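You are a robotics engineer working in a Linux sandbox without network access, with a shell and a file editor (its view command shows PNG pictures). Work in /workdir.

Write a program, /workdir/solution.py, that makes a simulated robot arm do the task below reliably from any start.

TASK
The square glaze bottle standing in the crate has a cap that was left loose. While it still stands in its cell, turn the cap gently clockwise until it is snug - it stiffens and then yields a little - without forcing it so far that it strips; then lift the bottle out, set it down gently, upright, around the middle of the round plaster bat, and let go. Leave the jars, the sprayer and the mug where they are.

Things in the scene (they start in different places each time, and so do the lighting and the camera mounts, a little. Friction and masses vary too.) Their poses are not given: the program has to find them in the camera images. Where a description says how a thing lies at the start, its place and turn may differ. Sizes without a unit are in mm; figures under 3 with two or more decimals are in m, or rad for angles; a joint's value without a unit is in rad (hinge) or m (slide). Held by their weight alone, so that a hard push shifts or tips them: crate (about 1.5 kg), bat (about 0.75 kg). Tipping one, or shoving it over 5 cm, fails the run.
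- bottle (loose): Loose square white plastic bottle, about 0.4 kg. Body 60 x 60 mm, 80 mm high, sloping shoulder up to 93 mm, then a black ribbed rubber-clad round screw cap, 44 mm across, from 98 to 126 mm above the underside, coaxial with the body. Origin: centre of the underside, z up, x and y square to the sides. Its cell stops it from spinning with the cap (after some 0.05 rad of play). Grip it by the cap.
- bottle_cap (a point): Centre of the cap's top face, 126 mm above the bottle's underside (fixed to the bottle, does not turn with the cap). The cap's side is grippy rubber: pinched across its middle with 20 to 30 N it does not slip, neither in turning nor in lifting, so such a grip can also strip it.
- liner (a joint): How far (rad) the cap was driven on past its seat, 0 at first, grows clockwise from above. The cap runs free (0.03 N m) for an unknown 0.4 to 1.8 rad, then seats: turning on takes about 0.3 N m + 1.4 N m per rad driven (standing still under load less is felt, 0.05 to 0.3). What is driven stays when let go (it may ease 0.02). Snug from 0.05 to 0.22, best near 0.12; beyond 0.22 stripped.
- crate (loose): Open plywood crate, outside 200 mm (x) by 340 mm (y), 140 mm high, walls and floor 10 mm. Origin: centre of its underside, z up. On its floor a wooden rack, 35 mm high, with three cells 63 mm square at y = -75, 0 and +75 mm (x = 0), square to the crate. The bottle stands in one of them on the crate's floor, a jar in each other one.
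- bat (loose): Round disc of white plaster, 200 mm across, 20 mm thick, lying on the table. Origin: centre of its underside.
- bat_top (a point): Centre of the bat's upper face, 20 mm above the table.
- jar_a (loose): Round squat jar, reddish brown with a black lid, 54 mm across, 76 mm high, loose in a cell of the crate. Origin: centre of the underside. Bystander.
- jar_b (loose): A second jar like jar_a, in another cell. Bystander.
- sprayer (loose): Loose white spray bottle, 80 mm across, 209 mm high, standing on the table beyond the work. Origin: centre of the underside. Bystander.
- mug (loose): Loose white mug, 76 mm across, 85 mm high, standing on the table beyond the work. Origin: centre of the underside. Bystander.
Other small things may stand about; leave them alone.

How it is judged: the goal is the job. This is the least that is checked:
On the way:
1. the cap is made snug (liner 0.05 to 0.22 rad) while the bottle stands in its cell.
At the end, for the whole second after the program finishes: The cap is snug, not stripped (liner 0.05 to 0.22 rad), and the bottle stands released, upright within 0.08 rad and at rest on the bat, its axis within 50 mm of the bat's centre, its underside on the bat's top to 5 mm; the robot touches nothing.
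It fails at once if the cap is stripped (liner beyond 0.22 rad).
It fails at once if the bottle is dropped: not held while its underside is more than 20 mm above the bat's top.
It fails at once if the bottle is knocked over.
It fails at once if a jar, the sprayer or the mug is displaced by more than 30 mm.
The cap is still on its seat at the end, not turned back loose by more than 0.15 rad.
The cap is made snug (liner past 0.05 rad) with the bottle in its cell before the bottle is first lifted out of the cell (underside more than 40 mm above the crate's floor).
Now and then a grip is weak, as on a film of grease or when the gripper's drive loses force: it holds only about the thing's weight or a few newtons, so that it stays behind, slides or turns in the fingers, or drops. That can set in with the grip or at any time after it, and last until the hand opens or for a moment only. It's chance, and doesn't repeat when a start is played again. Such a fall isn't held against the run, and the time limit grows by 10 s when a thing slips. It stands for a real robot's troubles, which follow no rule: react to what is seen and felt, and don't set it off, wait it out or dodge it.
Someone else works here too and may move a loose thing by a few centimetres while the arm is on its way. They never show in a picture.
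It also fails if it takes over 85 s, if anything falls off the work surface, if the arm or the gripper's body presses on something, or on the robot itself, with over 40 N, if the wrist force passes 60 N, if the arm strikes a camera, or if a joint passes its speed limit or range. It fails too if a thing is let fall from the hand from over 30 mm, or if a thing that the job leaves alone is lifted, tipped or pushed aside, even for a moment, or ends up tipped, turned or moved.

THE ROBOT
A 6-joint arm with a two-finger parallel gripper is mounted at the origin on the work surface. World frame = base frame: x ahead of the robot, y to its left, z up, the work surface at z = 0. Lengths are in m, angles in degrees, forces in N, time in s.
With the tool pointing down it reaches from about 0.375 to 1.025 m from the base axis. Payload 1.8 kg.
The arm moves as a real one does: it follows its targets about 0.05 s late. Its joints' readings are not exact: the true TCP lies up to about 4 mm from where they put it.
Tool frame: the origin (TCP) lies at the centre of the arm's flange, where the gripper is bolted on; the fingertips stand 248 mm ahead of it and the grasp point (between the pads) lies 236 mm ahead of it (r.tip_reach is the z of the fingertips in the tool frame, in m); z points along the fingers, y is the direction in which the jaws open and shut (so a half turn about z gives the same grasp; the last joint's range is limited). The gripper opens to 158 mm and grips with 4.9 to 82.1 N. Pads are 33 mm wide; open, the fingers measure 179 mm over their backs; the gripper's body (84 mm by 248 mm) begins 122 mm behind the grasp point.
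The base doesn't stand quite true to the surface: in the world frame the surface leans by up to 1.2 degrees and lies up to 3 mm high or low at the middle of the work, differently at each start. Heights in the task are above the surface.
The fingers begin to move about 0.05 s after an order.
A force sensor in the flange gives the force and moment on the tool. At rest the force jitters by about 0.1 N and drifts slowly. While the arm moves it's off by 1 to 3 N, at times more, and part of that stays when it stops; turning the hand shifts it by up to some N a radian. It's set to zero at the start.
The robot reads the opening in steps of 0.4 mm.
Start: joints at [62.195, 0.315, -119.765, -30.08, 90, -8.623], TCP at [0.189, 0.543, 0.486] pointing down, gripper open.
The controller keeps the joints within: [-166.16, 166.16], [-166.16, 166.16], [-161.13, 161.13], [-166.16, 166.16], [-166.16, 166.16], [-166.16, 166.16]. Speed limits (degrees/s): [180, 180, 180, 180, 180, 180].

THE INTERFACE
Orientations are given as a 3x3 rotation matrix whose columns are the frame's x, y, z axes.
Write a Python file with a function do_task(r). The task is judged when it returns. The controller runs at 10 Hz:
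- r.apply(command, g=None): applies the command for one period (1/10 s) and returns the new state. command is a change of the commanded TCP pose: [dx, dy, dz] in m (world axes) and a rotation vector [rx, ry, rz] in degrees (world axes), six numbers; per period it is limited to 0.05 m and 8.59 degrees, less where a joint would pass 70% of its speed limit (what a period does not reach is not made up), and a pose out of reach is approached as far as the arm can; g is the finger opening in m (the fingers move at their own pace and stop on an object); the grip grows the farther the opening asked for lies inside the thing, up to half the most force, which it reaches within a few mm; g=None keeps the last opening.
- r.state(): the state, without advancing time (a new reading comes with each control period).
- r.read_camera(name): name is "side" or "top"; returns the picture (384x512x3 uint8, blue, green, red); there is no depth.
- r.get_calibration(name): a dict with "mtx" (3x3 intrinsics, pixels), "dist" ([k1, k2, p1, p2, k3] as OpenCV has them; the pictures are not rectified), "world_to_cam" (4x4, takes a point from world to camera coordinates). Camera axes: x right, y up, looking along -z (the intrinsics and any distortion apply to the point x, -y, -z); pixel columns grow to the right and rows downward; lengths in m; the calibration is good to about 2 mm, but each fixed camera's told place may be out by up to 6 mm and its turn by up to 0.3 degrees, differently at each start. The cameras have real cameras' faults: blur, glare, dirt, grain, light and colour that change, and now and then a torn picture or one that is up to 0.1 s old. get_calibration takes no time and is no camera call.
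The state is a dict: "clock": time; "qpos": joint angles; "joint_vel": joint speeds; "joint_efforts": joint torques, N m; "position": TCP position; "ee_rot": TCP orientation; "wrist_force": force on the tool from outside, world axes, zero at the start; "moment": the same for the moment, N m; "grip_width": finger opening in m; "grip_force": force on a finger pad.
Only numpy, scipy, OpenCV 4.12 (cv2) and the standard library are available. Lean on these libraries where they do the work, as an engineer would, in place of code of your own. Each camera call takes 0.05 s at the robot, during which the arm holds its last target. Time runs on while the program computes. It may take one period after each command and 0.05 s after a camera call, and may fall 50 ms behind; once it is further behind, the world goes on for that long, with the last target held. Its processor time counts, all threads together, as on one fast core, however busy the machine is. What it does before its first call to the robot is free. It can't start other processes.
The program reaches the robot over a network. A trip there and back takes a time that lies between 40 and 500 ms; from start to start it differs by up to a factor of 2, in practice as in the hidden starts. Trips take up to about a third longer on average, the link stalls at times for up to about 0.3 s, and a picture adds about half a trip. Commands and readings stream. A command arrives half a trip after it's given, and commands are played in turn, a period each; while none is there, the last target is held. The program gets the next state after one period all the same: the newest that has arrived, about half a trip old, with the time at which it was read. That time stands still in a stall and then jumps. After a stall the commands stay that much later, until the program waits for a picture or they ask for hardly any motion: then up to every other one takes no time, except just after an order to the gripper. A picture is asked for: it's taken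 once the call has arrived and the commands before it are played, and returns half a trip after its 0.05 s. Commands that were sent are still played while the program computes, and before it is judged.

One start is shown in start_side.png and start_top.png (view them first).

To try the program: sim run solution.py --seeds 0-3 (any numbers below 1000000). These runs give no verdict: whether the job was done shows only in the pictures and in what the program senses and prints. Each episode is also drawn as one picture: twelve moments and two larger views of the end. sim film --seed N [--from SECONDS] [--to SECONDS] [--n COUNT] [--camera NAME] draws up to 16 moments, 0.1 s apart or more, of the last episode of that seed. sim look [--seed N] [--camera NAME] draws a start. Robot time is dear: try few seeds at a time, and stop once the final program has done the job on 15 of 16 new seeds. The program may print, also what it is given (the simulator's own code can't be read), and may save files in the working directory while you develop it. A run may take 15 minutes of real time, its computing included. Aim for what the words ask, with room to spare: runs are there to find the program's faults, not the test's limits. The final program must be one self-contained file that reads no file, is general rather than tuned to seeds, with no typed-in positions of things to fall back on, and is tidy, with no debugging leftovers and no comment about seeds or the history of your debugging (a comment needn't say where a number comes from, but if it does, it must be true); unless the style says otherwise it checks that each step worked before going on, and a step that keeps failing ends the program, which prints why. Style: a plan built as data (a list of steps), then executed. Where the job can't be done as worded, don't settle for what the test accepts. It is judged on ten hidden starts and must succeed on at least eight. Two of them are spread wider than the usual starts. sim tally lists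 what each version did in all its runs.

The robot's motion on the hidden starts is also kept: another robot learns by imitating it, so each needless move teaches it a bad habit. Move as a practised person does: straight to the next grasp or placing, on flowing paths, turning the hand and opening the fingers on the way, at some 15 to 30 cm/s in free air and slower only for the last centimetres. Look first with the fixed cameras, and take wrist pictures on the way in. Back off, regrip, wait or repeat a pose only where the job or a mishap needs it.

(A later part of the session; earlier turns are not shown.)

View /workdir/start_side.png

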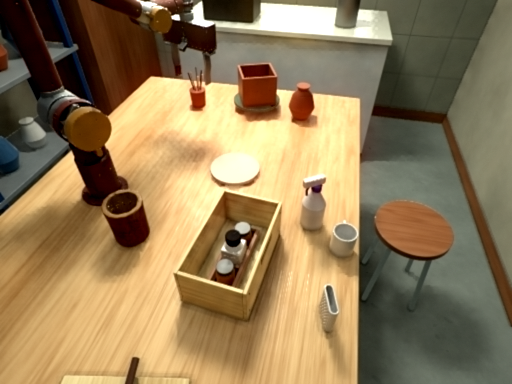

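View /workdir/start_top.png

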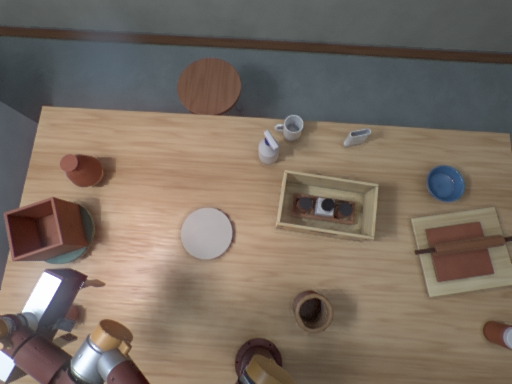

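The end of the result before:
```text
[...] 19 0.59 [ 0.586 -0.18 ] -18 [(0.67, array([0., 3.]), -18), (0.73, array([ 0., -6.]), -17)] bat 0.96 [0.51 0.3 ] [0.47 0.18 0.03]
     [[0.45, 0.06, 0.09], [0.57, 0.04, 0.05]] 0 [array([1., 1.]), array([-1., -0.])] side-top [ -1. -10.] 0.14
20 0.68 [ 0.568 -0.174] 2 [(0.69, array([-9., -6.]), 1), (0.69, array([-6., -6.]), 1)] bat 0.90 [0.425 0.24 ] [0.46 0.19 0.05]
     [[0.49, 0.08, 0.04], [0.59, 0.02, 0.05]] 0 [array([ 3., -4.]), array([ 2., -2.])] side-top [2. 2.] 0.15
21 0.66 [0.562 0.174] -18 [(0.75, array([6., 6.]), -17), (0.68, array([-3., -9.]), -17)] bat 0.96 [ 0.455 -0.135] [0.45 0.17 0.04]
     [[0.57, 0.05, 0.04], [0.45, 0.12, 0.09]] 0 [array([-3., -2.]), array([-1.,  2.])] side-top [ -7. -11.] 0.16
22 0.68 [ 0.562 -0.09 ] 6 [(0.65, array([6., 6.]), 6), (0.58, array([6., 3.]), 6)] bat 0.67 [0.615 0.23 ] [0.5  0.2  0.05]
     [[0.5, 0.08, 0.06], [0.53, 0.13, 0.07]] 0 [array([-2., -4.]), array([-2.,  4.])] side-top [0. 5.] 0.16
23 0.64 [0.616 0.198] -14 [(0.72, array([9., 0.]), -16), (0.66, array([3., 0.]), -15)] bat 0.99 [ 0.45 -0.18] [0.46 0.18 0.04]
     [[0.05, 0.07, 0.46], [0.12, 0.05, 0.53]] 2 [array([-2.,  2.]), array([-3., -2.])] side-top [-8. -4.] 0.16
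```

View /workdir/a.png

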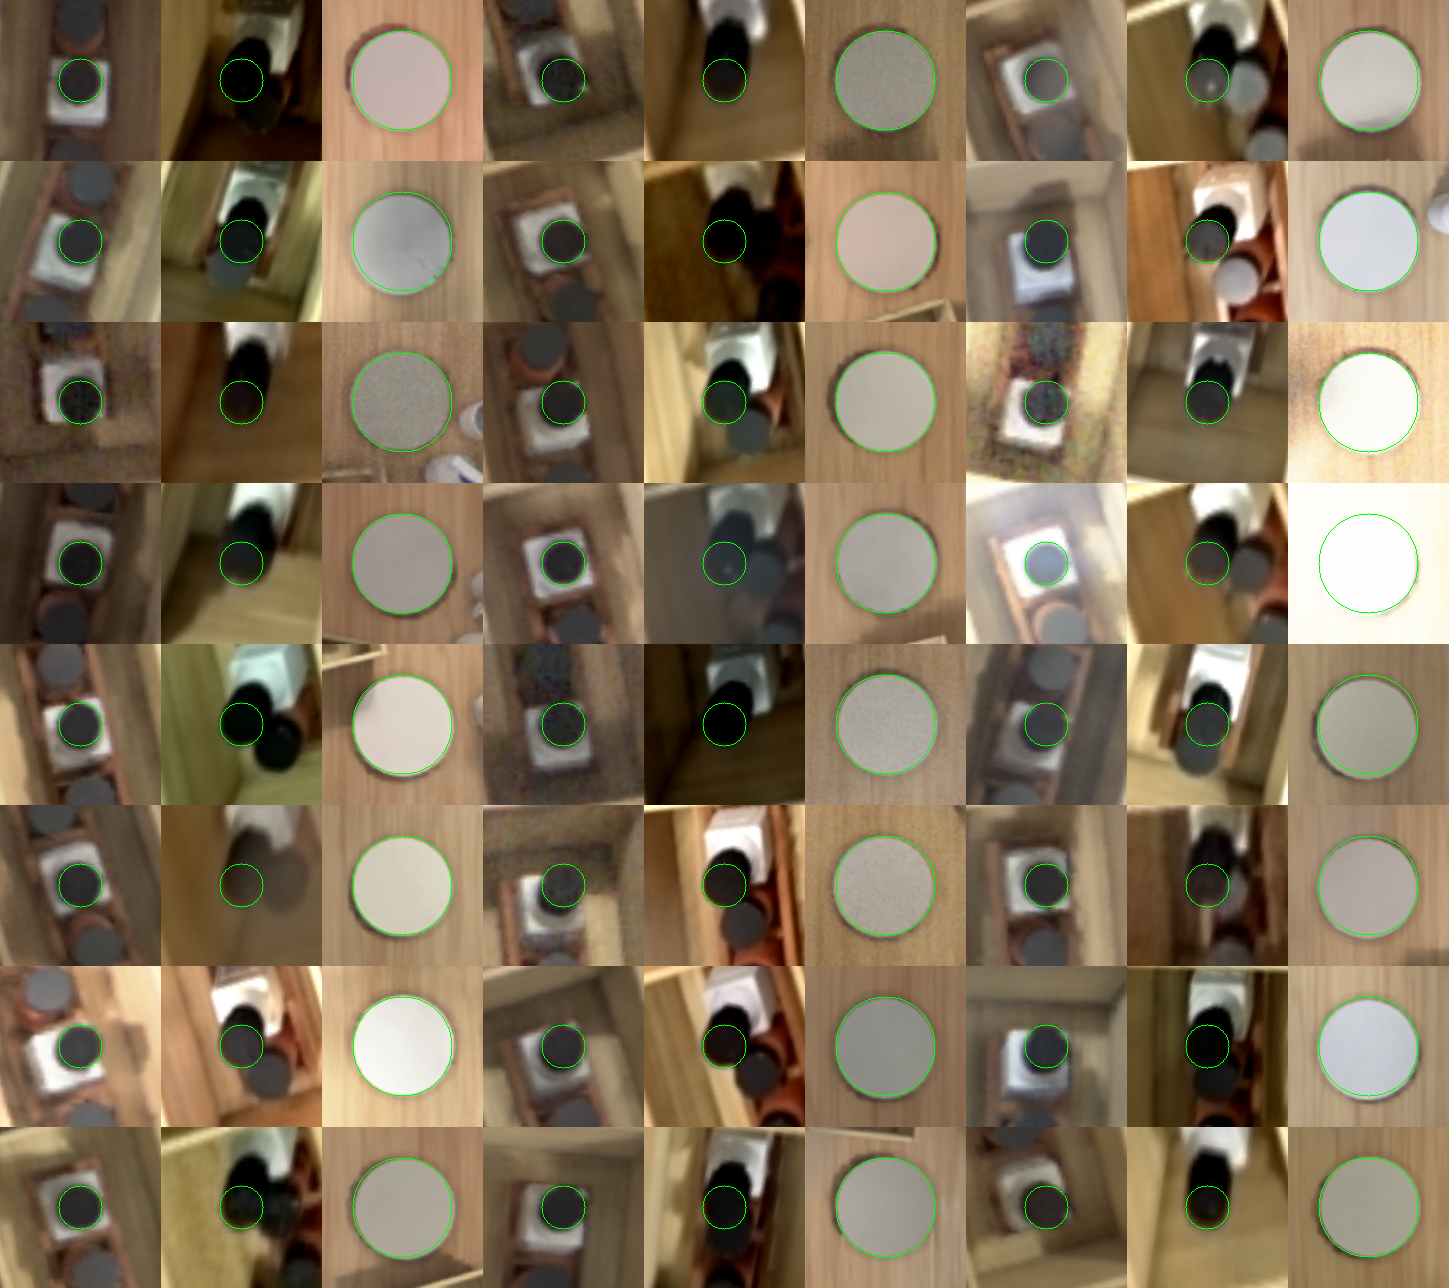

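```bash
cd /workdir; mkdir -p logs; cat vis.py > exp1.py; cat >> exp1.py <<'E'

import pickle,time
def do_task(r):
    L=[];IM=[]
    cal={n:r.get_calibration(n) for n in('top','side')}
    def look(n):
        im=r.read_camera(n);IM.append((n,len(L),im));return View(im,cal[n])
    V=[look(n) for n in cal]
    s,c,y=find_crate(V,Grid((.58,0),(.36,.62),.008),np.radians(np.arange(-90,90,6)))
    res=[[find_cap(v,c+turn2(y)@[0,o],y,.01,.025) for o in CELL_OFFSETS] for v in V]
    k=np.array([[x[0] for x in q] for q in res]).sum(0).argmax()
    cap=.6*res[0][k][1]+.4*res[1][k][1]
    bat=find_bat(V,Grid((.58,0),(.36,.62),.005))[1]
    st=r.state();print(cap,res[0][k],res[1][k],bat,st['clock'])
    P=st['position'].copy();Rc=Rotation.from_matrix(st['ee_rot'])
    def rot(yaw): return Rotation.from_euler('z',yaw)*Rotation.from_matrix([[0,1,0],[1,0,0],[0,0,-1]])
    def go(p,R,g=None,tag=''):
        nonlocal P,Rc,st
        st=r.apply(np.r_[p-P,(R*Rc.inv()).as_rotvec(degrees=True)],g);P=np.array(p);Rc=R
        L.append(dict(st,P=P,R=R.as_matrix(),g=g,tag=tag));return st
    def move(p,R,T,g=None,tag='',bulge=0):
        p0,R0=P.copy(),Rc;w=(R*R0.inv()).as_rotvec()
        for u in np.arange(1,T+1)/T:
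            u=u*u*(3-2*u);q=p0+(p-p0)*u;q[0]+=bulge*4*u*(1-u)
            go(q,Rotation.from_rotvec(w*u)*R0,g,tag)
    yaw=np.arctan2(*(cap-V[1].eye[:2])[::-1])-np.pi/2
    tgt=np.r_[cap,.2+.248]
    move(tgt,rot(yaw),40,.095,'app',.1)
    for i in range(5):go(P,Rc,None,'hov')
    look('side');look('top')
    off=P-st['position'];dR=Rc*Rotation.from_matrix(st['ee_rot']).inv();print('off',off,dR.as_rotvec(degrees=True),st['qpos'])
    move(np.r_[cap,.114+.248]+off,dR*Rc,10,None,'down')
    for i in range(3):go(P,Rc,None,'hov')
    look('side')
    for g in np.arange(.07,.03,-.003):
        f=st['wrist_force']
        go(P,Rc,g,'close')
    for i in range(4):go(P,Rc,None,'hold')
    m0=st['moment'][2];a=0;R0=Rc;f0=L[52]['wrist_force']
    while a<2.1:
        m=st['moment'][2]-m0
        if m>.38:break
        a+=.03 if m<.15 else .008
        f=st['wrist_force']-f0;f[2]=0
        n=np.linalg.norm(f)
        go(P+f*max(0,n-2)/n*.00005,Rotation.from_euler('z',-a)*R0,None,'turn')
    for i in range(8):go(P,Rc,None,'hold')
    look('side')
    move(P+[0,0,.17],Rc,15,None,'lift')
    for i in range(3):go(P,Rc,None,'hold')
    move(np.r_[bat,P[2]],Rc,20,None,'carry')
    move(P-[0,0,.14],Rc,12,None,'lower')
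    for i in range(3):go(P,Rc,None,'hold')
    look('side');look('top')
    f0=st['wrist_force'][2]
    for i in range(30):
        go(P-[0,0,.0012],Rc,None,'seat')
        if st['wrist_force'][2]-f0>3:break
    for i in range(4):go(P,Rc,None,'hold')
    for i in range(5):go(P,Rc,.09,'open')
    move(P+[0,0,.08],Rc,8,None,'up')
    look('side');look('top')
    pickle.dump((L,IM,cal),open('/workdir/logs/e_%.3f.pkl'%cap[0],'wb'))
E
sim run exp1.py --seeds 0-1; ls logs; python3 -c "import matplotlib"
```

```text
seed 0: ran (24.69 s, 0.07 s of it while the program computed)
  peaks (forces smoothed over 0.04 s; joint_speed as a share of its limit): {'wrist_N': 10.97, 'joint_speed': 0.21}
  printed:
    [0.51902373 0.06747076] (0.4329838156700134, array([0.52182373, 0.06667076])) (0.440032035112381, array([0.51482373, 0.06867076])) [ 0.565 -0.22 ] 0.4167
    off [-0.00021438 -0.0002844  -0.00142215] [-0.37847114 -0.02778245  0.00045181] [  -2.08572723   -3.31340365 -129.22511357  -35.8701724    90.37720939
     -106.98309695]
seed 1: ran (22.6 s, 0.07 s of it while the program computed)
  peaks (forces smoothed over 0.04 s; joint_speed as a share of its limit): {'wrist_N': 10.33, 'joint_speed': 0.27}
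  printed:
    [ 0.5716 -0.1742] (0.4107093811035156, array([ 0.568, -0.169])) (0.5278234481811523, array([ 0.577, -0.182])) [0.41  0.225] 0.3583
    off [-0.00136928 -0.00255017 -0.00658511] [-0.9014233  -0.14135557  0.00461831] [ -25.03954058    5.58097656 -118.97491376  -34.04629913   90.75688657
     -132.51770137]
seed 0 drawn, picture: /workdir/pics/film_26_0.png
seed 1 drawn, picture: /workdir/pics/film_26_1.png
2 run
e_0.519.pkl
e_0.572.pkl
Traceback (most recent call last):
  File "<string>", line 1, in <module>
    import matplotlib
ModuleNotFoundError: No module named 'matplotlib'
```

View /workdir/pics/film_26_1.png

```bash
cd /workdir; cat > dump.py <<'E'
import pickle,sys,numpy as np
L,IM,cal=pickle.load(open(sys.argv[1],'rb'))
a=int(sys.argv[2]) if len(sys.argv)>2 else 0;b=int(sys.argv[3]) if len(sys.argv)>3 else 9999;st=int(sys.argv[4]) if len(sys.argv)>4 else 1
f=lambda v,p:' '.join(p%x for x in v)
yaw=lambda R:np.arctan2(R[1,1],R[0,1])
for i,s in list(enumerate(L))[a:b:st]:
    print(i,s['tag'][:5],'%.2f'%s['clock'],f(s['P']*1000,'%.1f'),'|',f((s['position']-s['P'])*1000,'%.1f'),'| %.3f %.3f'%(yaw(s['R']),yaw(s['ee_rot'])),'F',f(s['wrist_force'],'%.1f'),'M',f(s['moment'],'%.3f'),'g %.1f %.1f'%(s['grip_width']*1000,s['grip_force']))
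E
python3 dump.py logs/e_0.572.pkl
```

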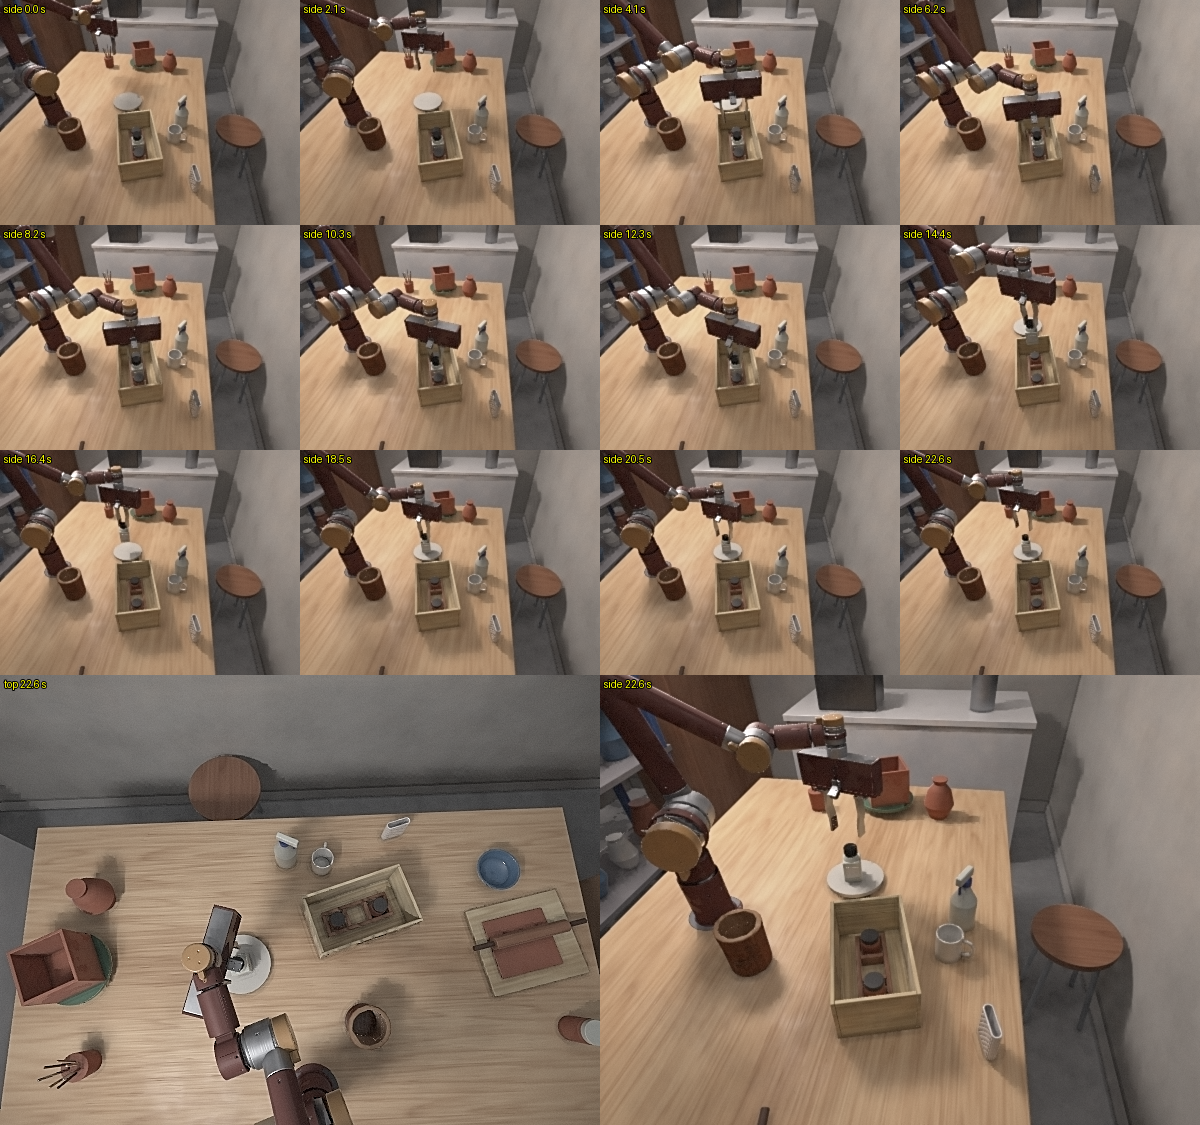

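```text
0 app 0.46 188.9 539.2 479.7 | -1.5 1.3 -0.3 | -0.334 -0.335 F -0.4 0.4 -0.6 M -0.017 0.002 0.015 g 157.7 0.0
1 app 0.56 193.1 535.3 479.6 | -5.7 4.8 0.8 | -0.330 -0.332 F -0.3 0.4 0.1 M -0.009 0.057 -0.006 g 143.6 0.0
2 app 0.65 199.9 529.1 479.3 | -9.1 9.2 3.0 | -0.324 -0.328 F 0.2 0.4 -1.5 M -0.082 0.011 0.004 g 118.1 0.0
3 app 0.75 209.1 520.5 478.9 | -11.0 13.1 6.9 | -0.317 -0.323 F 0.0 1.4 -1.0 M -0.013 -0.006 0.006 g 98.3 0.0
4 app 0.86 220.4 509.8 478.4 | -12.2 14.8 7.0 | -0.307 -0.316 F -0.8 0.2 -1.0 M -0.071 -0.010 0.006 g 95.2 0.0
5 app 0.96 233.6 497.1 477.9 | -14.1 16.9 6.8 | -0.296 -0.308 F 0.8 0.0 -1.3 M -0.071 -0.005 0.000 g 94.9 0.0
6 app 1.06 248.5 482.5 477.2 | -15.9 19.0 7.2 | -0.283 -0.297 F -0.4 -0.3 -0.1 M -0.059 -0.017 -0.002 g 94.9 0.0
7 app 1.16 264.7 466.2 476.5 | -17.5 21.1 7.3 | -0.268 -0.284 F -0.4 -0.2 -1.1 M -0.051 -0.024 0.001 g 94.9 0.0
8 app 1.26 282.0 448.3 475.7 | -18.9 22.9 7.5 | -0.252 -0.270 F 0.7 1.4 -0.5 M -0.053 -0.012 -0.011 g 94.9 0.0
9 app 1.36 300.2 428.8 474.8 | -19.9 24.6 7.7 | -0.235 -0.254 F 0.7 1.0 0.2 M -0.034 -0.013 0.012 g 94.9 0.0
10 app 1.46 319.0 408.1 473.9 | -20.7 26.2 7.8 | -0.216 -0.237 F 0.8 2.1 -1.2 M -0.036 -0.006 0.013 g 94.9 0.0
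11 app 1.56 338.2 386.1 472.9 | -21.2 27.7 8.0 | -0.196 -0.219 F 1.1 0.5 0.1 M -0.061 -0.037 0.044 g 94.9 0.0
12 app 1.66 357.5 363.1 471.9 | -25.6 33.5 8.3 | -0.176 -0.200 F -2.9 5.3 -1.6 M 0.299 0.369 0.009 g 94.9 0.0
13 app 1.76 376.6 339.2 470.8 | -24.5 34.1 8.4 | -0.154 -0.182 F -0.0 1.4 -0.4 M 0.039 0.000 0.000 g 94.9 0.0
14 app 1.85 395.5 314.4 469.7 | -25.8 37.0 8.6 | -0.132 -0.163 F 2.1 1.6 1.7 M -0.059 -0.049 -0.017 g 94.9 0.0
15 app 1.96 413.9 288.9 468.6 | -23.7 36.1 8.6 | -0.109 -0.139 F 0.9 1.9 -0.5 M 0.027 0.014 0.004 g 94.9 0.0
16 app 2.07 431.7 263.0 467.5 | -21.3 34.6 8.6 | -0.086 -0.115 F 0.8 1.7 -0.8 M 0.011 -0.004 -0.004 g 94.9 0.0
17 app 2.16 448.6 236.6 466.3 | -22.2 37.1 9.5 | -0.063 -0.094 F 1.7 2.1 -1.6 M -0.051 -0.003 0.001 g 94.9 0.0
18 app 2.26 464.6 209.9 465.1 | -21.7 37.4 11.4 | -0.039 -0.070 F 2.9 2.8 0.2 M -0.038 -0.032 -0.008 g 94.9 0.0
19 app 2.36 479.5 183.2 463.9 | -21.4 37.3 9.8 | -0.015 -0.046 F 1.5 1.7 0.2 M -0.039 -0.008 -0.006 g 94.9 0.0
20 app 2.46 493.4 156.4 462.7 | -20.8 37.3 8.0 | 0.009 -0.023 F 0.9 1.4 -1.3 M -0.031 0.021 -0.009 g 94.9 0.0
21 app 2.56 506.0 129.7 461.5 | -19.2 37.4 8.3 | 0.033 0.001 F 2.1 3.2 -1.2 M -0.029 -0.036 -0.019 g 94.9 0.0
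22 app 2.66 517.4 103.4 460.4 | -17.6 37.2 8.3 | 0.057 0.025 F 2.0 1.8 0.3 M -0.054 -0.027 -0.020 g 94.9 0.0
23 app 2.76 527.6 77.4 459.2 | -15.9 36.9 8.2 | 0.080 0.049 F 1.4 1.7 1.2 M -0.038 -0.023 -0.021 g 94.9 0.0
24 app 2.86 536.6 51.9 458.1 | -14.3 36.3 8.2 | 0.103 0.072 F 2.9 2.6 -1.3 M -0.059 -0.030 -0.031 g 94.9 0.0
25 app 2.96 544.3 27.2 457.0 | -12.6 35.6 8.1 | 0.125 0.095 F 1.3 1.8 -0.2 M -0.055 -0.038 -0.031 g 94.9 0.0
26 app 3.06 550.9 3.2 455.9 | -11.0 34.7 8.1 | 0.146 0.117 F 1.9 1.9 -0.6 M -0.058 -0.028 -0.014 g 94.9 0.0
27 app 3.14 556.4 -19.8 454.9 | -10.6 37.5 8.2 | 0.167 0.135 F 2.4 2.9 -0.3 M -0.090 -0.023 -0.029 g 94.9 0.0
28 app 3.27 560.8 -41.8 453.9 | -7.7 30.4 7.8 | 0.187 0.161 F 1.9 2.9 -0.6 M -0.059 -0.024 -0.016 g 94.9 0.0
29 app 3.36 564.3 -62.5 453.0 | -6.8 30.8 7.8 | 0.205 0.179 F 1.3 3.1 -0.5 M -0.070 -0.014 -0.036 g 94.9 0.0
30 app 3.46 567.0 -81.9 452.1 | -5.6 29.1 7.7 | 0.222 0.198 F 2.3 2.3 0.4 M -0.075 -0.018 -0.037 g 94.9 0.0
31 app 3.56 568.9 -99.9 451.3 | -4.6 27.2 7.6 | 0.239 0.216 F 1.9 2.7 -0.8 M -0.075 -0.026 -0.026 g 94.9 0.0
32 app 3.66 570.3 -116.2 450.6 | -3.7 25.2 7.5 | 0.253 0.232 F 2.1 3.2 -1.5 M -0.090 -0.007 -0.037 g 94.9 0.0
33 app 3.77 571.1 -130.8 449.9 | -2.9 21.6 7.3 | 0.266 0.249 F 2.4 4.3 -1.3 M -0.088 -0.015 -0.035 g 94.9 0.0
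34 app 3.85 571.5 -143.5 449.4 | -2.5 21.7 7.2 | 0.278 0.260 F 3.2 3.2 -0.8 M -0.106 -0.005 -0.046 g 94.9 0.0
35 app 3.96 571.7 -154.2 448.9 | -2.1 17.9 7.0 | 0.287 0.273 F 1.5 3.2 -1.5 M -0.092 -0.001 -0.034 g 94.9 0.0
36 app 4.06 571.8 -162.7 448.5 | -1.5 15.0 7.0 | 0.295 0.283 F 2.9 3.6 -0.8 M -0.100 0.017 -0.038 g 94.9 0.0
37 app 4.15 571.7 -169.0 448.2 | -0.4 12.4 7.2 | 0.300 0.291 F 2.7 3.0 0.1 M -0.116 -0.010 -0.041 g 94.9 0.0
38 app 4.26 571.6 -172.9 448.1 | 0.5 8.3 6.9 | 0.304 0.298 F 2.7 2.5 -0.1 M -0.094 0.003 -0.039 g 94.9 0.0
39 app 4.37 571.6 -174.2 448.0 | 0.9 4.6 6.5 | 0.305 0.303 F 2.2 3.3 -0.4 M -0.098 0.006 -0.039 g 94.9 0.0
40 hov 4.46 571.6 -174.2 448.0 | 1.1 2.7 6.4 | 0.305 0.304 F 2.2 2.4 -0.5 M -0.128 0.006 -0.038 g 94.9 0.0
41 hov 4.56 571.6 -174.2 448.0 | 1.3 2.6 6.4 | 0.305 0.305 F 2.6 3.3 -0.9 M -0.074 -0.008 -0.041 g 94.9 0.0
42 hov 4.66 571.6 -174.2 448.0 | 1.3 2.6 6.5 | 0.305 0.305 F 2.5 2.9 -0.9 M -0.080 0.004 -0.041 g 94.9 0.0
43 hov 4.76 571.6 -174.2 448.0 | 1.4 2.6 6.5 | 0.305 0.305 F 2.8 3.2 -0.7 M -0.071 -0.007 -0.046 g 94.9 0.0
44 hov 4.86 571.6 -174.2 448.0 | 1.4 2.6 6.6 | 0.305 0.305 F 2.6 3.4 -0.4 M -0.067 -0.002 -0.041 g 94.9 0.0
45 down 5.28 571.6 -174.3 445.4 | 1.4 2.6 9.3 | 0.305 0.305 F 2.1 3.6 -0.7 M -0.048 0.048 -0.046 g 94.9 0.0
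46 down 5.37 571.5 -174.5 438.4 | 2.4 2.5 16.2 | 0.305 0.305 F 2.8 3.6 0.7 M -0.042 -0.052 -0.042 g 94.9 0.0
47 down 5.48 571.3 -174.8 428.0 | 3.7 2.2 22.1 | 0.305 0.305 F 3.1 3.8 1.2 M -0.062 -0.069 -0.027 g 94.9 0.0
48 down 5.58 571.1 -175.1 415.4 | 3.0 3.0 22.0 | 0.305 0.306 F 2.6 3.7 -0.4 M -0.027 0.001 -0.039 g 94.9 0.0
49 down 5.68 570.9 -175.5 401.7 | 2.6 3.3 21.8 | 0.305 0.306 F 3.3 3.9 -0.7 M -0.034 -0.086 -0.047 g 94.9 0.0
50 down 5.78 570.7 -175.9 388.0 | 2.9 3.1 23.6 | 0.305 0.306 F 3.5 3.3 0.2 M -0.047 -0.087 -0.040 g 94.9 0.0
51 down 5.88 570.5 -176.2 375.4 | 2.8 2.9 21.9 | 0.305 0.305 F 2.3 3.9 -0.7 M -0.057 -0.010 -0.031 g 94.9 0.0
52 down 5.98 570.4 -176.5 365.0 | 2.7 2.9 18.9 | 0.305 0.305 F 0.9 2.6 -0.7 M -0.055 0.001 -0.026 g 94.9 0.0
53 down 6.08 570.3 -176.7 358.0 | 2.6 2.7 14.9 | 0.305 0.305 F 3.2 3.1 0.3 M -0.047 0.006 -0.049 g 94.9 0.0
54 down 6.18 570.2 -176.8 355.4 | 2.3 2.5 9.5 | 0.305 0.305 F 2.0 3.2 -0.6 M -0.068 0.033 -0.036 g 94.9 0.0
55 hov 6.28 570.2 -176.8 355.4 | 1.8 2.5 6.0 | 0.305 0.305 F 1.3 3.8 -1.5 M -0.054 0.076 -0.029 g 94.9 0.0
56 hov 6.37 570.2 -176.8 355.4 | 1.9 2.5 6.4 | 0.305 0.305 F 1.6 3.2 -0.7 M -0.057 0.037 -0.029 g 94.9 0.0
57 hov 6.48 570.2 -176.8 355.4 | 1.9 2.5 6.2 | 0.305 0.305 F 2.8 3.3 -1.1 M -0.062 0.042 -0.056 g 94.9 0.0
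58 close 6.74 570.2 -176.8 355.4 | 1.7 2.6 6.0 | 0.305 0.305 F 3.0 3.6 -0.0 M -0.023 -0.003 -0.049 g 94.9 0.0
59 close 6.84 570.2 -176.8 355.4 | 1.6 2.6 5.9 | 0.305 0.305 F 2.7 3.8 -0.3 M -0.042 0.008 -0.056 g 80.8 0.0
60 close 6.94 570.2 -176.8 355.4 | 1.6 2.6 5.9 | 0.305 0.305 F 3.4 4.1 -0.3 M -0.028 -0.005 -0.053 g 69.0 0.0
61 close 7.03 570.2 -176.8 355.4 | 1.6 2.6 5.9 | 0.305 0.305 F 3.5 3.7 -0.5 M -0.040 -0.007 -0.055 g 64.8 0.0
62 close 7.12 570.2 -176.8 355.4 | 1.6 2.6 5.9 | 0.305 0.305 F 3.2 3.6 -0.0 M -0.039 0.002 -0.053 g 62.1 0.0
63 close 7.24 570.2 -176.8 355.4 | 1.6 2.6 5.9 | 0.305 0.305 F 3.2 3.5 -0.5 M -0.037 -0.004 -0.043 g 58.7 0.0
64 close 7.34 570.2 -176.8 355.4 | 1.6 2.6 5.9 | 0.305 0.305 F 3.1 3.8 -0.4 M -0.043 -0.007 -0.062 g 55.6 0.0
65 close 7.44 570.2 -176.8 355.4 | 1.6 2.7 6.3 | 0.305 0.305 F 2.8 3.7 -0.8 M -0.005 -0.173 -0.033 g 52.6 0.3
66 close 7.54 570.2 -176.8 355.4 | 1.7 2.7 6.8 | 0.305 0.305 F 3.0 3.9 -0.2 M 0.057 -0.210 -0.028 g 49.9 0.4
67 close 7.63 570.2 -176.8 355.4 | 1.7 2.8 7.1 | 0.305 0.305 F 4.0 4.1 0.1 M 0.064 -0.329 -0.033 g 46.9 0.6
68 close 7.75 570.2 -176.8 355.4 | 1.8 2.7 7.3 | 0.305 0.305 F 5.5 3.8 0.6 M 0.199 -0.711 -0.030 g 43.8 9.0
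69 close 7.84 570.2 -176.8 355.4 | 1.8 2.6 7.3 | 0.305 0.305 F 5.5 4.7 0.9 M 0.243 -0.770 -0.022 g 43.1 41.0
70 close 7.94 570.2 -176.8 355.4 | 1.8 2.6 7.3 | 0.305 0.305 F 5.7 4.4 0.7 M 0.274 -0.761 -0.029 g 43.1 41.0
71 close 8.04 570.2 -176.8 355.4 | 1.7 2.6 7.3 | 0.305 0.305 F 5.5 4.1 0.9 M 0.274 -0.760 -0.023 g 43.1 41.0
72 hold 8.14 570.2 -176.8 355.4 | 1.7 2.6 7.3 | 0.305 0.305 F 5.7 4.5 0.9 M 0.284 -0.758 -0.022 g 43.1 41.0
73 hold 8.24 570.2 -176.8 355.4 | 1.7 2.6 7.3 | 0.305 0.305 F 5.5 4.3 0.9 M 0.280 -0.755 -0.026 g 43.1 41.0
74 hold 8.33 570.2 -176.8 355.4 | 1.7 2.6 7.3 | 0.305 0.305 F 5.7 4.4 0.9 M 0.273 -0.752 -0.027 g 43.1 41.0
75 hold 8.44 570.2 -176.8 355.4 | 1.7 2.6 7.3 | 0.305 0.305 F 5.4 4.6 0.9 M 0.278 -0.755 -0.023 g 43.1 41.0
76 turn 8.54 570.4 -176.7 355.4 | 1.6 2.5 7.3 | 0.275 0.305 F 5.5 4.5 0.8 M 0.277 -0.754 -0.023 g 43.1 41.0
77 turn 8.63 570.5 -176.6 355.4 | 1.5 2.4 7.4 | 0.245 0.287 F 5.0 4.9 0.8 M 0.259 -0.834 0.007 g 43.1 41.0
78 turn 8.73 570.6 -176.6 355.4 | 1.4 2.4 7.4 | 0.215 0.256 F 6.1 4.2 -0.5 M 0.240 -0.934 0.007 g 43.1 41.1
79 turn 8.84 570.8 -176.5 355.4 | 1.3 2.3 7.5 | 0.185 0.223 F 6.0 3.5 0.4 M 0.275 -1.092 0.011 g 43.1 41.1
80 turn 8.94 570.9 -176.5 355.4 | 1.1 2.3 7.5 | 0.155 0.193 F 5.7 3.7 -0.9 M 0.303 -1.206 0.017 g 43.1 41.1
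81 turn 9.04 571.1 -176.5 355.4 | 1.0 2.3 7.6 | 0.125 0.162 F 6.8 3.6 -1.2 M 0.324 -1.342 0.015 g 43.1 41.1
82 turn 9.14 571.3 -176.4 355.4 | 0.9 2.3 7.6 | 0.095 0.132 F 6.8 3.5 0.0 M 0.352 -1.481 0.027 g 43.1 41.1
83 turn 9.24 571.5 -176.4 355.4 | 0.7 2.3 7.7 | 0.065 0.101 F 7.2 4.1 -0.7 M 0.376 -1.598 0.024 g 43.1 41.1
84 turn 9.34 571.7 -176.3 355.4 | 0.5 2.2 7.7 | 0.035 0.071 F 6.8 3.3 -0.6 M 0.358 -1.710 0.036 g 43.1 41.1
85 turn 9.44 571.9 -176.3 355.4 | 0.3 2.2 7.7 | 0.005 0.041 F 7.3 2.6 -0.8 M 0.310 -1.817 0.030 g 43.1 41.1
86 turn 9.54 572.1 -176.3 355.4 | 0.1 2.1 7.8 | -0.025 0.011 F 7.5 3.4 -1.2 M 0.275 -1.933 0.043 g 43.1 41.1
87 turn 9.64 572.4 -176.3 355.4 | -0.1 2.1 7.8 | -0.055 -0.019 F 7.8 2.2 -1.4 M 0.234 -2.043 0.050 g 43.1 41.1
88 turn 9.74 572.6 -176.3 355.4 | -0.3 2.1 7.9 | -0.085 -0.050 F 7.9 2.1 -0.6 M 0.196 -2.148 0.045 g 43.1 41.1
89 turn 9.84 572.9 -176.3 355.4 | -0.5 2.1 7.9 | -0.115 -0.080 F 7.1 1.9 -1.9 M 0.232 -1.984 0.048 g 43.1 41.1
90 turn 9.94 573.1 -176.3 355.4 | -0.7 2.1 7.9 | -0.145 -0.110 F 6.2 1.9 -2.7 M 0.237 -1.821 0.046 g 43.1 41.1
91 turn 10.04 573.2 -176.4 355.4 | -0.7 2.0 7.9 | -0.175 -0.140 F 7.4 1.3 -2.8 M 0.210 -1.905 0.109 g 43.1 41.1
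92 turn 10.13 573.5 -176.4 355.4 | -0.9 2.0 7.9 | -0.205 -0.167 F 6.7 1.1 -3.0 M 0.128 -1.814 0.194 g 43.1 41.1
93 turn 10.24 573.7 -176.5 355.4 | -1.1 2.1 7.8 | -0.213 -0.198 F 5.1 1.6 -3.0 M 0.214 -1.386 0.337 g 43.1 41.1
94 turn 10.34 573.8 -176.5 355.4 | -0.6 1.8 7.7 | -0.221 -0.212 F 4.1 2.5 -0.3 M 0.572 -0.921 0.340 g 43.1 41.1
95 turn 10.44 573.8 -176.5 355.4 | 0.1 1.7 7.5 | -0.229 -0.221 F 2.5 4.1 3.4 M 0.966 -0.366 0.332 g 43.1 41.0
96 turn 10.53 573.9 -176.5 355.4 | 0.5 1.6 7.4 | -0.237 -0.228 F 1.2 5.6 4.5 M 1.247 0.006 0.357 g 43.1 41.0
97 turn 10.64 573.9 -176.4 355.4 | 0.8 1.5 7.3 | -0.245 -0.237 F 0.6 5.6 6.0 M 1.443 0.266 0.344 g 43.1 41.0
98 turn 10.74 573.9 -176.4 355.4 | 0.9 1.4 7.3 | -0.253 -0.245 F 0.8 5.6 6.5 M 1.452 0.280 0.350 g 43.1 41.0
99 turn 10.83 573.9 -176.3 355.4 | 0.9 1.4 7.3 | -0.261 -0.252 F 0.9 5.7 6.1 M 1.431 0.201 0.353 g 43.1 41.0
100 turn 10.94 573.9 -176.3 355.4 | 0.9 1.3 7.3 | -0.269 -0.261 F 1.1 5.7 5.8 M 1.394 0.104 0.379 g 43.1 41.0
101 hold 11.03 573.9 -176.3 355.4 | 0.9 1.3 7.3 | -0.269 -0.268 F 1.4 5.8 5.5 M 1.373 0.012 0.390 g 43.1 41.0
102 hold 11.14 573.9 -176.3 355.4 | 0.9 1.3 7.3 | -0.269 -0.271 F 1.7 5.7 5.0 M 1.364 -0.017 0.395 g 43.1 41.0
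103 hold 11.24 573.9 -176.3 355.4 | 0.9 1.3 7.3 | -0.269 -0.271 F 1.4 5.8 4.7 M 1.368 -0.013 0.389 g 43.1 41.0
104 hold 11.35 573.9 -176.3 355.4 | 0.9 1.3 7.3 | -0.269 -0.271 F 1.7 5.6 4.8 M 1.359 -0.012 0.388 g 43.1 41.0
105 hold 11.44 573.9 -176.3 355.4 | 0.9 1.3 7.3 | -0.269 -0.271 F 1.7 5.4 5.1 M 1.359 -0.012 0.394 g 43.1 41.0
106 hold 11.54 573.9 -176.3 355.4 | 0.9 1.3 7.3 | -0.269 -0.271 F 1.4 5.8 5.1 M 1.356 -0.014 0.387 g 43.1 41.0
107 hold 11.64 573.9 -176.3 355.4 | 0.9 1.3 7.3 | -0.269 -0.271 F 1.8 5.6 5.0 M 1.365 -0.018 0.390 g 43.1 41.0
108 hold 11.73 573.9 -176.3 355.4 | 0.9 1.3 7.3 | -0.269 -0.271 F 1.6 5.6 4.8 M 1.352 -0.016 0.385 g 43.1 41.0
109 lift 12.00 573.9 -176.3 357.6 | 0.9 1.3 5.1 | -0.269 -0.271 F 1.8 5.2 4.8 M 1.360 -0.013 0.387 g 43.1 41.0
110 lift 12.10 573.9 -176.3 363.7 | 1.3 1.1 -1.0 | -0.269 -0.271 F 3.2 4.8 4.4 M 1.155 -0.539 0.370 g 43.1 41.0
111 lift 12.21 573.9 -176.3 373.1 | 0.6 0.6 -8.7 | -0.269 -0.273 F 5.6 1.6 -6.8 M 0.193 -1.705 0.226 g 43.1 41.1
112 lift 12.30 573.9 -176.3 385.2 | -0.3 0.7 -14.4 | -0.269 -0.274 F 2.7 0.7 -5.8 M 0.100 -0.758 0.067 g 43.1 41.1
113 lift 12.40 573.9 -176.3 399.5 | -0.0 0.7 -15.2 | -0.269 -0.274 F 0.6 0.4 -3.6 M 0.238 0.039 0.017 g 43.1 41.0
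114 lift 12.50 573.9 -176.3 415.3 | -0.1 1.0 -18.3 | -0.269 -0.274 F -0.0 0.6 -5.4 M 0.029 -0.213 0.027 g 43.1 41.0
115 lift 12.59 573.9 -176.3 431.9 | -0.1 0.9 -20.6 | -0.269 -0.274 F 0.9 1.3 -4.8 M -0.055 0.085 0.001 g 43.1 41.0
116 lift 12.70 573.9 -176.3 448.9 | 0.1 0.9 -19.1 | -0.269 -0.274 F 0.3 0.6 -3.3 M 0.010 -0.047 0.006 g 43.1 41.0
117 lift 12.80 573.9 -176.3 465.6 | 0.0 0.9 -19.0 | -0.269 -0.274 F 1.0 0.2 -4.8 M -0.067 -0.037 0.005 g 43.1 41.0
118 lift 12.91 573.9 -176.3 481.3 | 0.1 0.9 -16.5 | -0.269 -0.274 F 1.6 0.1 -4.7 M -0.018 -0.071 -0.002 g 43.1 41.0
119 lift 13.00 573.9 -176.3 495.6 | 0.1 0.9 -15.9 | -0.269 -0.274 F 0.7 -1.1 -3.5 M -0.063 -0.067 -0.007 g 43.1 41.0
120 lift 13.10 573.9 -176.3 507.7 | 0.1 0.9 -13.3 | -0.269 -0.274 F 0.1 0.9 -4.2 M -0.037 -0.057 0.010 g 43.1 41.0
121 lift 13.20 573.9 -176.3 517.2 | 0.1 0.9 -9.9 | -0.269 -0.274 F 0.3 0.5 -3.3 M -0.057 -0.056 0.005 g 43.1 41.0
122 lift 13.30 573.9 -176.3 523.2 | 0.3 0.9 -5.4 | -0.269 -0.274 F 0.7 1.0 -4.1 M -0.062 -0.018 0.007 g 43.1 41.0
123 lift 13.40 573.9 -176.3 525.4 | 0.7 1.3 1.2 | -0.269 -0.273 F 0.8 -0.6 -3.5 M -0.078 -0.064 -0.008 g 43.1 41.0
124 hold 13.50 573.9 -176.3 525.4 | 1.1 2.0 5.7 | -0.269 -0.272 F 0.8 0.8 -2.9 M -0.037 -0.082 0.004 g 43.1 41.0
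125 hold 13.59 573.9 -176.3 525.4 | 1.1 2.2 5.6 | -0.269 -0.272 F 0.8 -0.2 -4.6 M -0.062 0.021 -0.008 g 43.1 41.0
126 hold 13.70 573.9 -176.3 525.4 | 1.2 2.5 5.5 | -0.269 -0.270 F 0.4 0.5 -5.3 M -0.027 0.016 -0.010 g 43.1 41.0
127 carry 13.80 572.7 -173.4 525.4 | 2.4 -0.3 5.7 | -0.269 -0.270 F 1.0 0.5 -4.9 M -0.055 0.003 -0.003 g 43.1 41.0
128 carry 13.90 569.3 -165.1 525.4 | 5.5 -7.2 6.3 | -0.269 -0.268 F -0.5 0.2 -6.4 M -0.133 0.188 0.008 g 43.1 41.0
129 carry 14.00 563.9 -151.9 525.4 | 8.9 -14.0 10.2 | -0.269 -0.268 F 0.9 -1.5 -2.6 M -0.288 0.021 -0.014 g 43.1 41.0
130 carry 14.10 556.8 -134.6 525.4 | 10.5 -18.6 8.6 | -0.269 -0.269 F -0.1 -0.4 -4.6 M -0.086 0.097 -0.004 g 43.1 41.0
131 carry 14.19 548.3 -113.6 525.4 | 12.5 -24.2 7.3 | -0.269 -0.269 F 1.9 -0.9 -3.3 M -0.153 0.059 -0.007 g 43.1 41.0
132 carry 14.30 538.5 -89.6 525.4 | 13.4 -26.2 7.9 | -0.269 -0.269 F 1.2 -0.8 -4.5 M -0.155 -0.019 -0.012 g 43.1 41.0
133 carry 14.40 527.7 -63.2 525.4 | 14.4 -29.0 7.9 | -0.269 -0.268 F 0.6 0.6 -3.6 M -0.112 0.048 0.004 g 43.1 41.0
134 carry 14.50 516.2 -35.0 525.4 | 15.2 -31.3 7.9 | -0.269 -0.268 F 0.1 1.4 -6.1 M -0.103 0.018 -0.001 g 43.1 41.0
135 carry 14.60 504.2 -5.6 525.4 | 15.7 -32.9 8.3 | -0.269 -0.268 F 1.7 0.5 -5.2 M -0.078 -0.017 -0.017 g 43.1 41.0
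136 carry 14.70 491.9 24.4 525.4 | 15.9 -33.7 8.4 | -0.269 -0.268 F 1.8 -0.2 -4.7 M -0.078 -0.016 -0.014 g 43.1 41.0
137 carry 14.80 479.7 54.4 525.4 | 15.8 -33.9 8.5 | -0.269 -0.268 F 1.6 0.3 -4.4 M -0.029 -0.014 0.000 g 43.1 41.0
138 carry 14.90 467.7 83.7 525.4 | 15.3 -33.3 8.7 | -0.269 -0.268 F 1.2 0.1 -4.2 M -0.017 -0.021 0.004 g 43.1 41.0
139 carry 15.00 456.2 111.9 525.4 | 14.6 -31.9 8.8 | -0.269 -0.268 F 1.6 -0.5 -3.5 M 0.009 -0.032 -0.014 g 43.1 41.0
140 carry 15.10 445.4 138.3 525.4 | 13.6 -29.8 8.9 | -0.269 -0.267 F -0.1 -0.9 -3.4 M 0.061 -0.019 0.000 g 43.1 41.0
141 carry 15.20 435.6 162.3 525.4 | 12.3 -27.0 8.9 | -0.269 -0.267 F 0.6 -0.1 -5.9 M 0.042 -0.001 -0.018 g 43.1 41.0
142 carry 15.30 427.0 183.3 525.4 | 10.7 -23.4 8.9 | -0.269 -0.267 F 0.3 1.2 -5.2 M 0.070 0.014 -0.014 g 43.1 41.0
143 carry 15.40 420.0 200.6 525.4 | 8.8 -19.1 8.9 | -0.269 -0.267 F 1.2 1.1 -4.1 M 0.085 0.015 0.009 g 43.1 41.0
144 carry 15.49 414.6 213.8 525.4 | 6.6 -15.5 8.9 | -0.269 -0.266 F 0.3 0.5 -4.6 M 0.090 0.088 -0.006 g 43.1 41.0
145 carry 15.53 411.2 222.1 525.4 | 6.9 -17.1 8.9 | -0.269 -0.266 F 0.3 1.9 -4.6 M 0.058 0.015 0.002 g 43.1 41.0
146 carry 15.69 410.0 225.0 525.4 | -0.4 -2.6 8.3 | -0.269 -0.266 F 0.2 1.8 -4.3 M 0.271 0.077 -0.006 g 43.1 41.0
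147 lower 15.80 410.0 225.0 522.7 | -1.5 2.1 8.6 | -0.269 -0.267 F 0.1 0.9 -5.9 M 0.115 0.101 -0.003 g 43.1 41.0
148 lower 15.90 410.0 225.0 515.0 | -0.3 2.8 15.1 | -0.269 -0.268 F -0.1 0.6 -5.1 M 0.003 0.029 0.009 g 43.1 41.0
149 lower 16.00 410.0 225.0 503.5 | 1.5 3.4 24.0 | -0.269 -0.268 F 1.6 -0.1 -1.7 M 0.075 -0.194 0.012 g 43.1 41.0
150 lower 16.10 410.0 225.0 489.1 | 1.9 3.5 27.4 | -0.269 -0.268 F 0.5 -0.1 -3.4 M 0.022 -0.073 -0.001 g 43.1 41.0
151 lower 16.19 410.0 225.0 472.8 | 1.6 3.4 29.3 | -0.269 -0.267 F -0.2 0.4 -4.7 M -0.018 0.077 -0.001 g 43.1 41.0
152 lower 16.30 410.0 225.0 455.4 | 1.9 3.5 29.9 | -0.269 -0.268 F 0.9 1.5 -3.7 M 0.001 -0.052 0.001 g 43.1 41.0
153 lower 16.40 410.0 225.0 438.1 | 2.0 3.5 29.9 | -0.269 -0.268 F 0.4 0.8 -3.9 M 0.038 -0.001 0.003 g 43.1 41.0
154 lower 16.50 410.0 225.0 421.7 | 2.0 3.5 28.6 | -0.269 -0.268 F 0.2 0.3 -4.5 M 0.003 0.008 -0.002 g 43.1 41.0
155 lower 16.59 410.0 225.0 407.3 | 2.1 3.6 27.6 | -0.269 -0.268 F 0.1 1.0 -4.5 M -0.035 0.029 0.000 g 43.1 41.0
156 lower 16.69 410.0 225.0 395.8 | 2.3 3.6 23.7 | -0.269 -0.268 F 1.2 -0.3 -4.5 M -0.038 0.050 -0.014 g 43.1 41.0
157 lower 16.80 410.0 225.0 388.2 | 2.4 3.6 17.6 | -0.269 -0.268 F -0.2 0.2 -4.3 M -0.084 0.062 0.001 g 43.1 41.0
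158 lower 16.90 410.0 225.0 385.4 | 2.4 3.6 11.4 | -0.269 -0.268 F 0.6 -0.1 -5.2 M -0.115 0.078 -0.001 g 43.1 41.0
159 hold 17.00 410.0 225.0 385.4 | 2.0 3.5 7.0 | -0.269 -0.268 F -0.3 -0.2 -4.6 M -0.154 0.089 -0.002 g 43.1 41.0
160 hold 17.10 410.0 225.0 385.4 | 1.9 3.4 6.9 | -0.269 -0.268 F 0.2 0.4 -4.1 M -0.098 0.027 -0.006 g 43.1 41.0
161 hold 17.20 410.0 225.0 385.4 | 2.0 3.5 7.0 | -0.269 -0.268 F 0.7 1.2 -4.2 M 0.019 -0.031 0.010 g 43.1 41.0
162 seat 17.62 410.0 225.0 384.2 | 1.3 3.2 7.3 | -0.269 -0.268 F 0.6 0.7 -4.4 M -0.042 0.013 -0.007 g 43.1 41.0
163 seat 17.71 410.0 225.0 383.0 | 1.2 3.2 8.4 | -0.269 -0.268 F 0.4 0.9 -4.8 M -0.020 0.009 0.005 g 43.1 41.0
164 seat 17.81 410.0 225.0 381.8 | 0.9 3.1 9.8 | -0.269 -0.268 F 0.3 0.9 -3.3 M -0.027 0.040 0.006 g 43.1 41.0
165 seat 17.91 410.0 225.0 380.6 | 1.0 3.1 10.0 | -0.269 -0.268 F 0.8 0.7 -3.8 M -0.024 -0.024 0.000 g 43.1 41.0
166 seat 18.00 410.0 225.0 379.4 | 1.0 2.9 9.4 | -0.269 -0.268 F 0.2 0.6 -4.1 M -0.010 0.032 0.002 g 43.1 41.0
167 seat 18.11 410.0 225.0 378.2 | 1.3 2.6 8.9 | -0.269 -0.269 F 1.0 0.4 -4.0 M -0.010 0.014 0.000 g 43.1 41.0
168 seat 18.22 410.0 225.0 377.0 | 1.4 2.5 8.6 | -0.269 -0.269 F 0.6 -0.4 -3.4 M -0.035 0.008 -0.003 g 43.1 41.0
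169 seat 18.31 410.0 225.0 375.8 | 1.5 2.5 8.6 | -0.269 -0.269 F 0.8 -0.4 -4.2 M -0.019 0.020 -0.016 g 43.1 41.0
170 seat 18.41 410.0 225.0 374.6 | 1.5 2.5 8.5 | -0.269 -0.269 F 0.6 -0.1 -3.8 M -0.018 0.011 -0.006 g 43.1 41.0
171 seat 18.51 410.0 225.0 373.4 | 1.5 2.5 8.5 | -0.269 -0.269 F -0.2 0.3 -4.2 M -0.016 0.019 0.000 g 43.1 41.0
172 seat 18.61 410.0 225.0 372.2 | 1.5 2.5 8.5 | -0.269 -0.269 F 0.7 0.7 -4.4 M -0.017 0.015 -0.003 g 43.1 41.0
173 seat 18.71 410.0 225.0 371.0 | 1.5 2.5 8.5 | -0.269 -0.269 F 0.8 -0.3 -4.2 M -0.023 0.011 -0.014 g 43.1 41.0
174 seat 18.81 410.0 225.0 369.8 | 1.5 2.5 8.5 | -0.269 -0.269 F 1.0 0.3 -4.6 M -0.031 0.018 -0.010 g 43.1 41.0
175 seat 18.90 410.0 225.0 368.6 | 1.5 2.5 8.6 | -0.269 -0.269 F 0.8 -0.4 -3.7 M -0.025 0.013 -0.014 g 43.1 41.0
176 seat 19.01 410.0 225.0 367.4 | 1.5 2.5 8.5 | -0.269 -0.269 F 0.6 -0.5 -4.0 M -0.024 0.006 -0.011 g 43.1 41.0
177 seat 19.11 410.0 225.0 366.2 | 1.6 2.5 8.7 | -0.269 -0.269 F 0.2 -1.0 -2.5 M -0.132 0.129 -0.011 g 43.1 41.0
178 seat 19.21 410.0 225.0 365.0 | 2.0 2.6 9.6 | -0.269 -0.269 F -0.5 -0.6 1.6 M -0.208 0.541 0.026 g 43.1 41.0
179 hold 19.31 410.0 225.0 365.0 | 2.3 2.7 9.3 | -0.269 -0.269 F -1.2 -1.8 7.7 M -0.533 1.184 0.044 g 43.1 41.0
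180 hold 19.41 410.0 225.0 365.0 | 2.6 2.8 9.2 | -0.269 -0.269 F -1.3 -1.5 9.7 M -0.521 1.291 0.034 g 43.1 41.0
181 hold 19.51 410.0 225.0 365.0 | 2.6 2.8 9.2 | -0.269 -0.269 F -1.2 -1.8 9.6 M -0.487 1.222 0.034 g 43.1 41.0
182 hold 19.61 410.0 225.0 365.0 | 2.6 2.8 9.2 | -0.269 -0.269 F -1.5 -1.8 9.5 M -0.484 1.187 0.027 g 43.1 41.0
183 open 19.71 410.0 225.0 365.0 | 2.6 2.8 9.2 | -0.269 -0.269 F -1.6 -1.8 9.5 M -0.483 1.188 0.030 g 43.1 41.0
184 open 19.81 410.0 225.0 365.0 | 2.4 2.8 8.6 | -0.269 -0.269 F 1.6 -0.2 0.6 M -0.012 -0.077 0.003 g 46.5 0.0
185 open 19.91 410.0 225.0 365.0 | 1.7 2.6 7.3 | -0.269 -0.269 F 0.9 0.2 -0.8 M -0.040 0.024 -0.009 g 70.9 0.0
186 open 20.00 410.0 225.0 365.0 | 1.8 2.5 7.4 | -0.269 -0.269 F 0.9 0.2 -0.5 M -0.072 -0.007 -0.013 g 86.9 0.0
187 open 20.10 410.0 225.0 365.0 | 1.8 2.6 7.3 | -0.269 -0.269 F 0.5 0.2 -1.1 M -0.066 -0.002 -0.002 g 89.5 0.0
188 up 20.21 410.0 225.0 368.5 | 1.7 2.6 3.8 | -0.269 -0.269 F 0.4 0.3 -0.4 M -0.043 0.022 0.003 g 89.9 0.0
189 up 20.30 410.0 225.0 377.5 | 1.8 2.6 -5.3 | -0.269 -0.269 F 0.9 0.5 -0.7 M -0.018 -0.079 -0.012 g 89.9 0.0
190 up 20.41 410.0 225.0 390.3 | -0.4 1.8 -18.0 | -0.269 -0.269 F -0.4 0.1 -3.7 M -0.083 0.110 -0.006 g 89.9 0.0
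191 up 20.50 410.0 225.0 405.0 | -0.4 1.8 -22.9 | -0.269 -0.269 F 1.2 1.0 -1.3 M 0.007 -0.037 -0.001 g 89.9 0.0
192 up 20.61 410.0 225.0 419.7 | -0.1 2.1 -21.7 | -0.269 -0.269 F 0.2 -0.1 -1.4 M 0.019 0.002 -0.013 g 89.9 0.0
193 up 20.71 410.0 225.0 432.5 | -0.1 2.1 -19.5 | -0.269 -0.269 F 0.4 1.2 -0.0 M 0.023 0.010 0.013 g 89.9 0.0
194 up 20.81 410.0 225.0 441.6 | 0.1 2.1 -14.0 | -0.269 -0.269 F 0.4 -0.2 -0.1 M -0.051 -0.017 -0.014 g 89.9 0.0
195 up 20.91 410.0 225.0 445.0 | 0.2 2.1 -5.6 | -0.269 -0.269 F -0.3 0.0 0.3 M -0.073 -0.019 0.009 g 89.9 0.0
```

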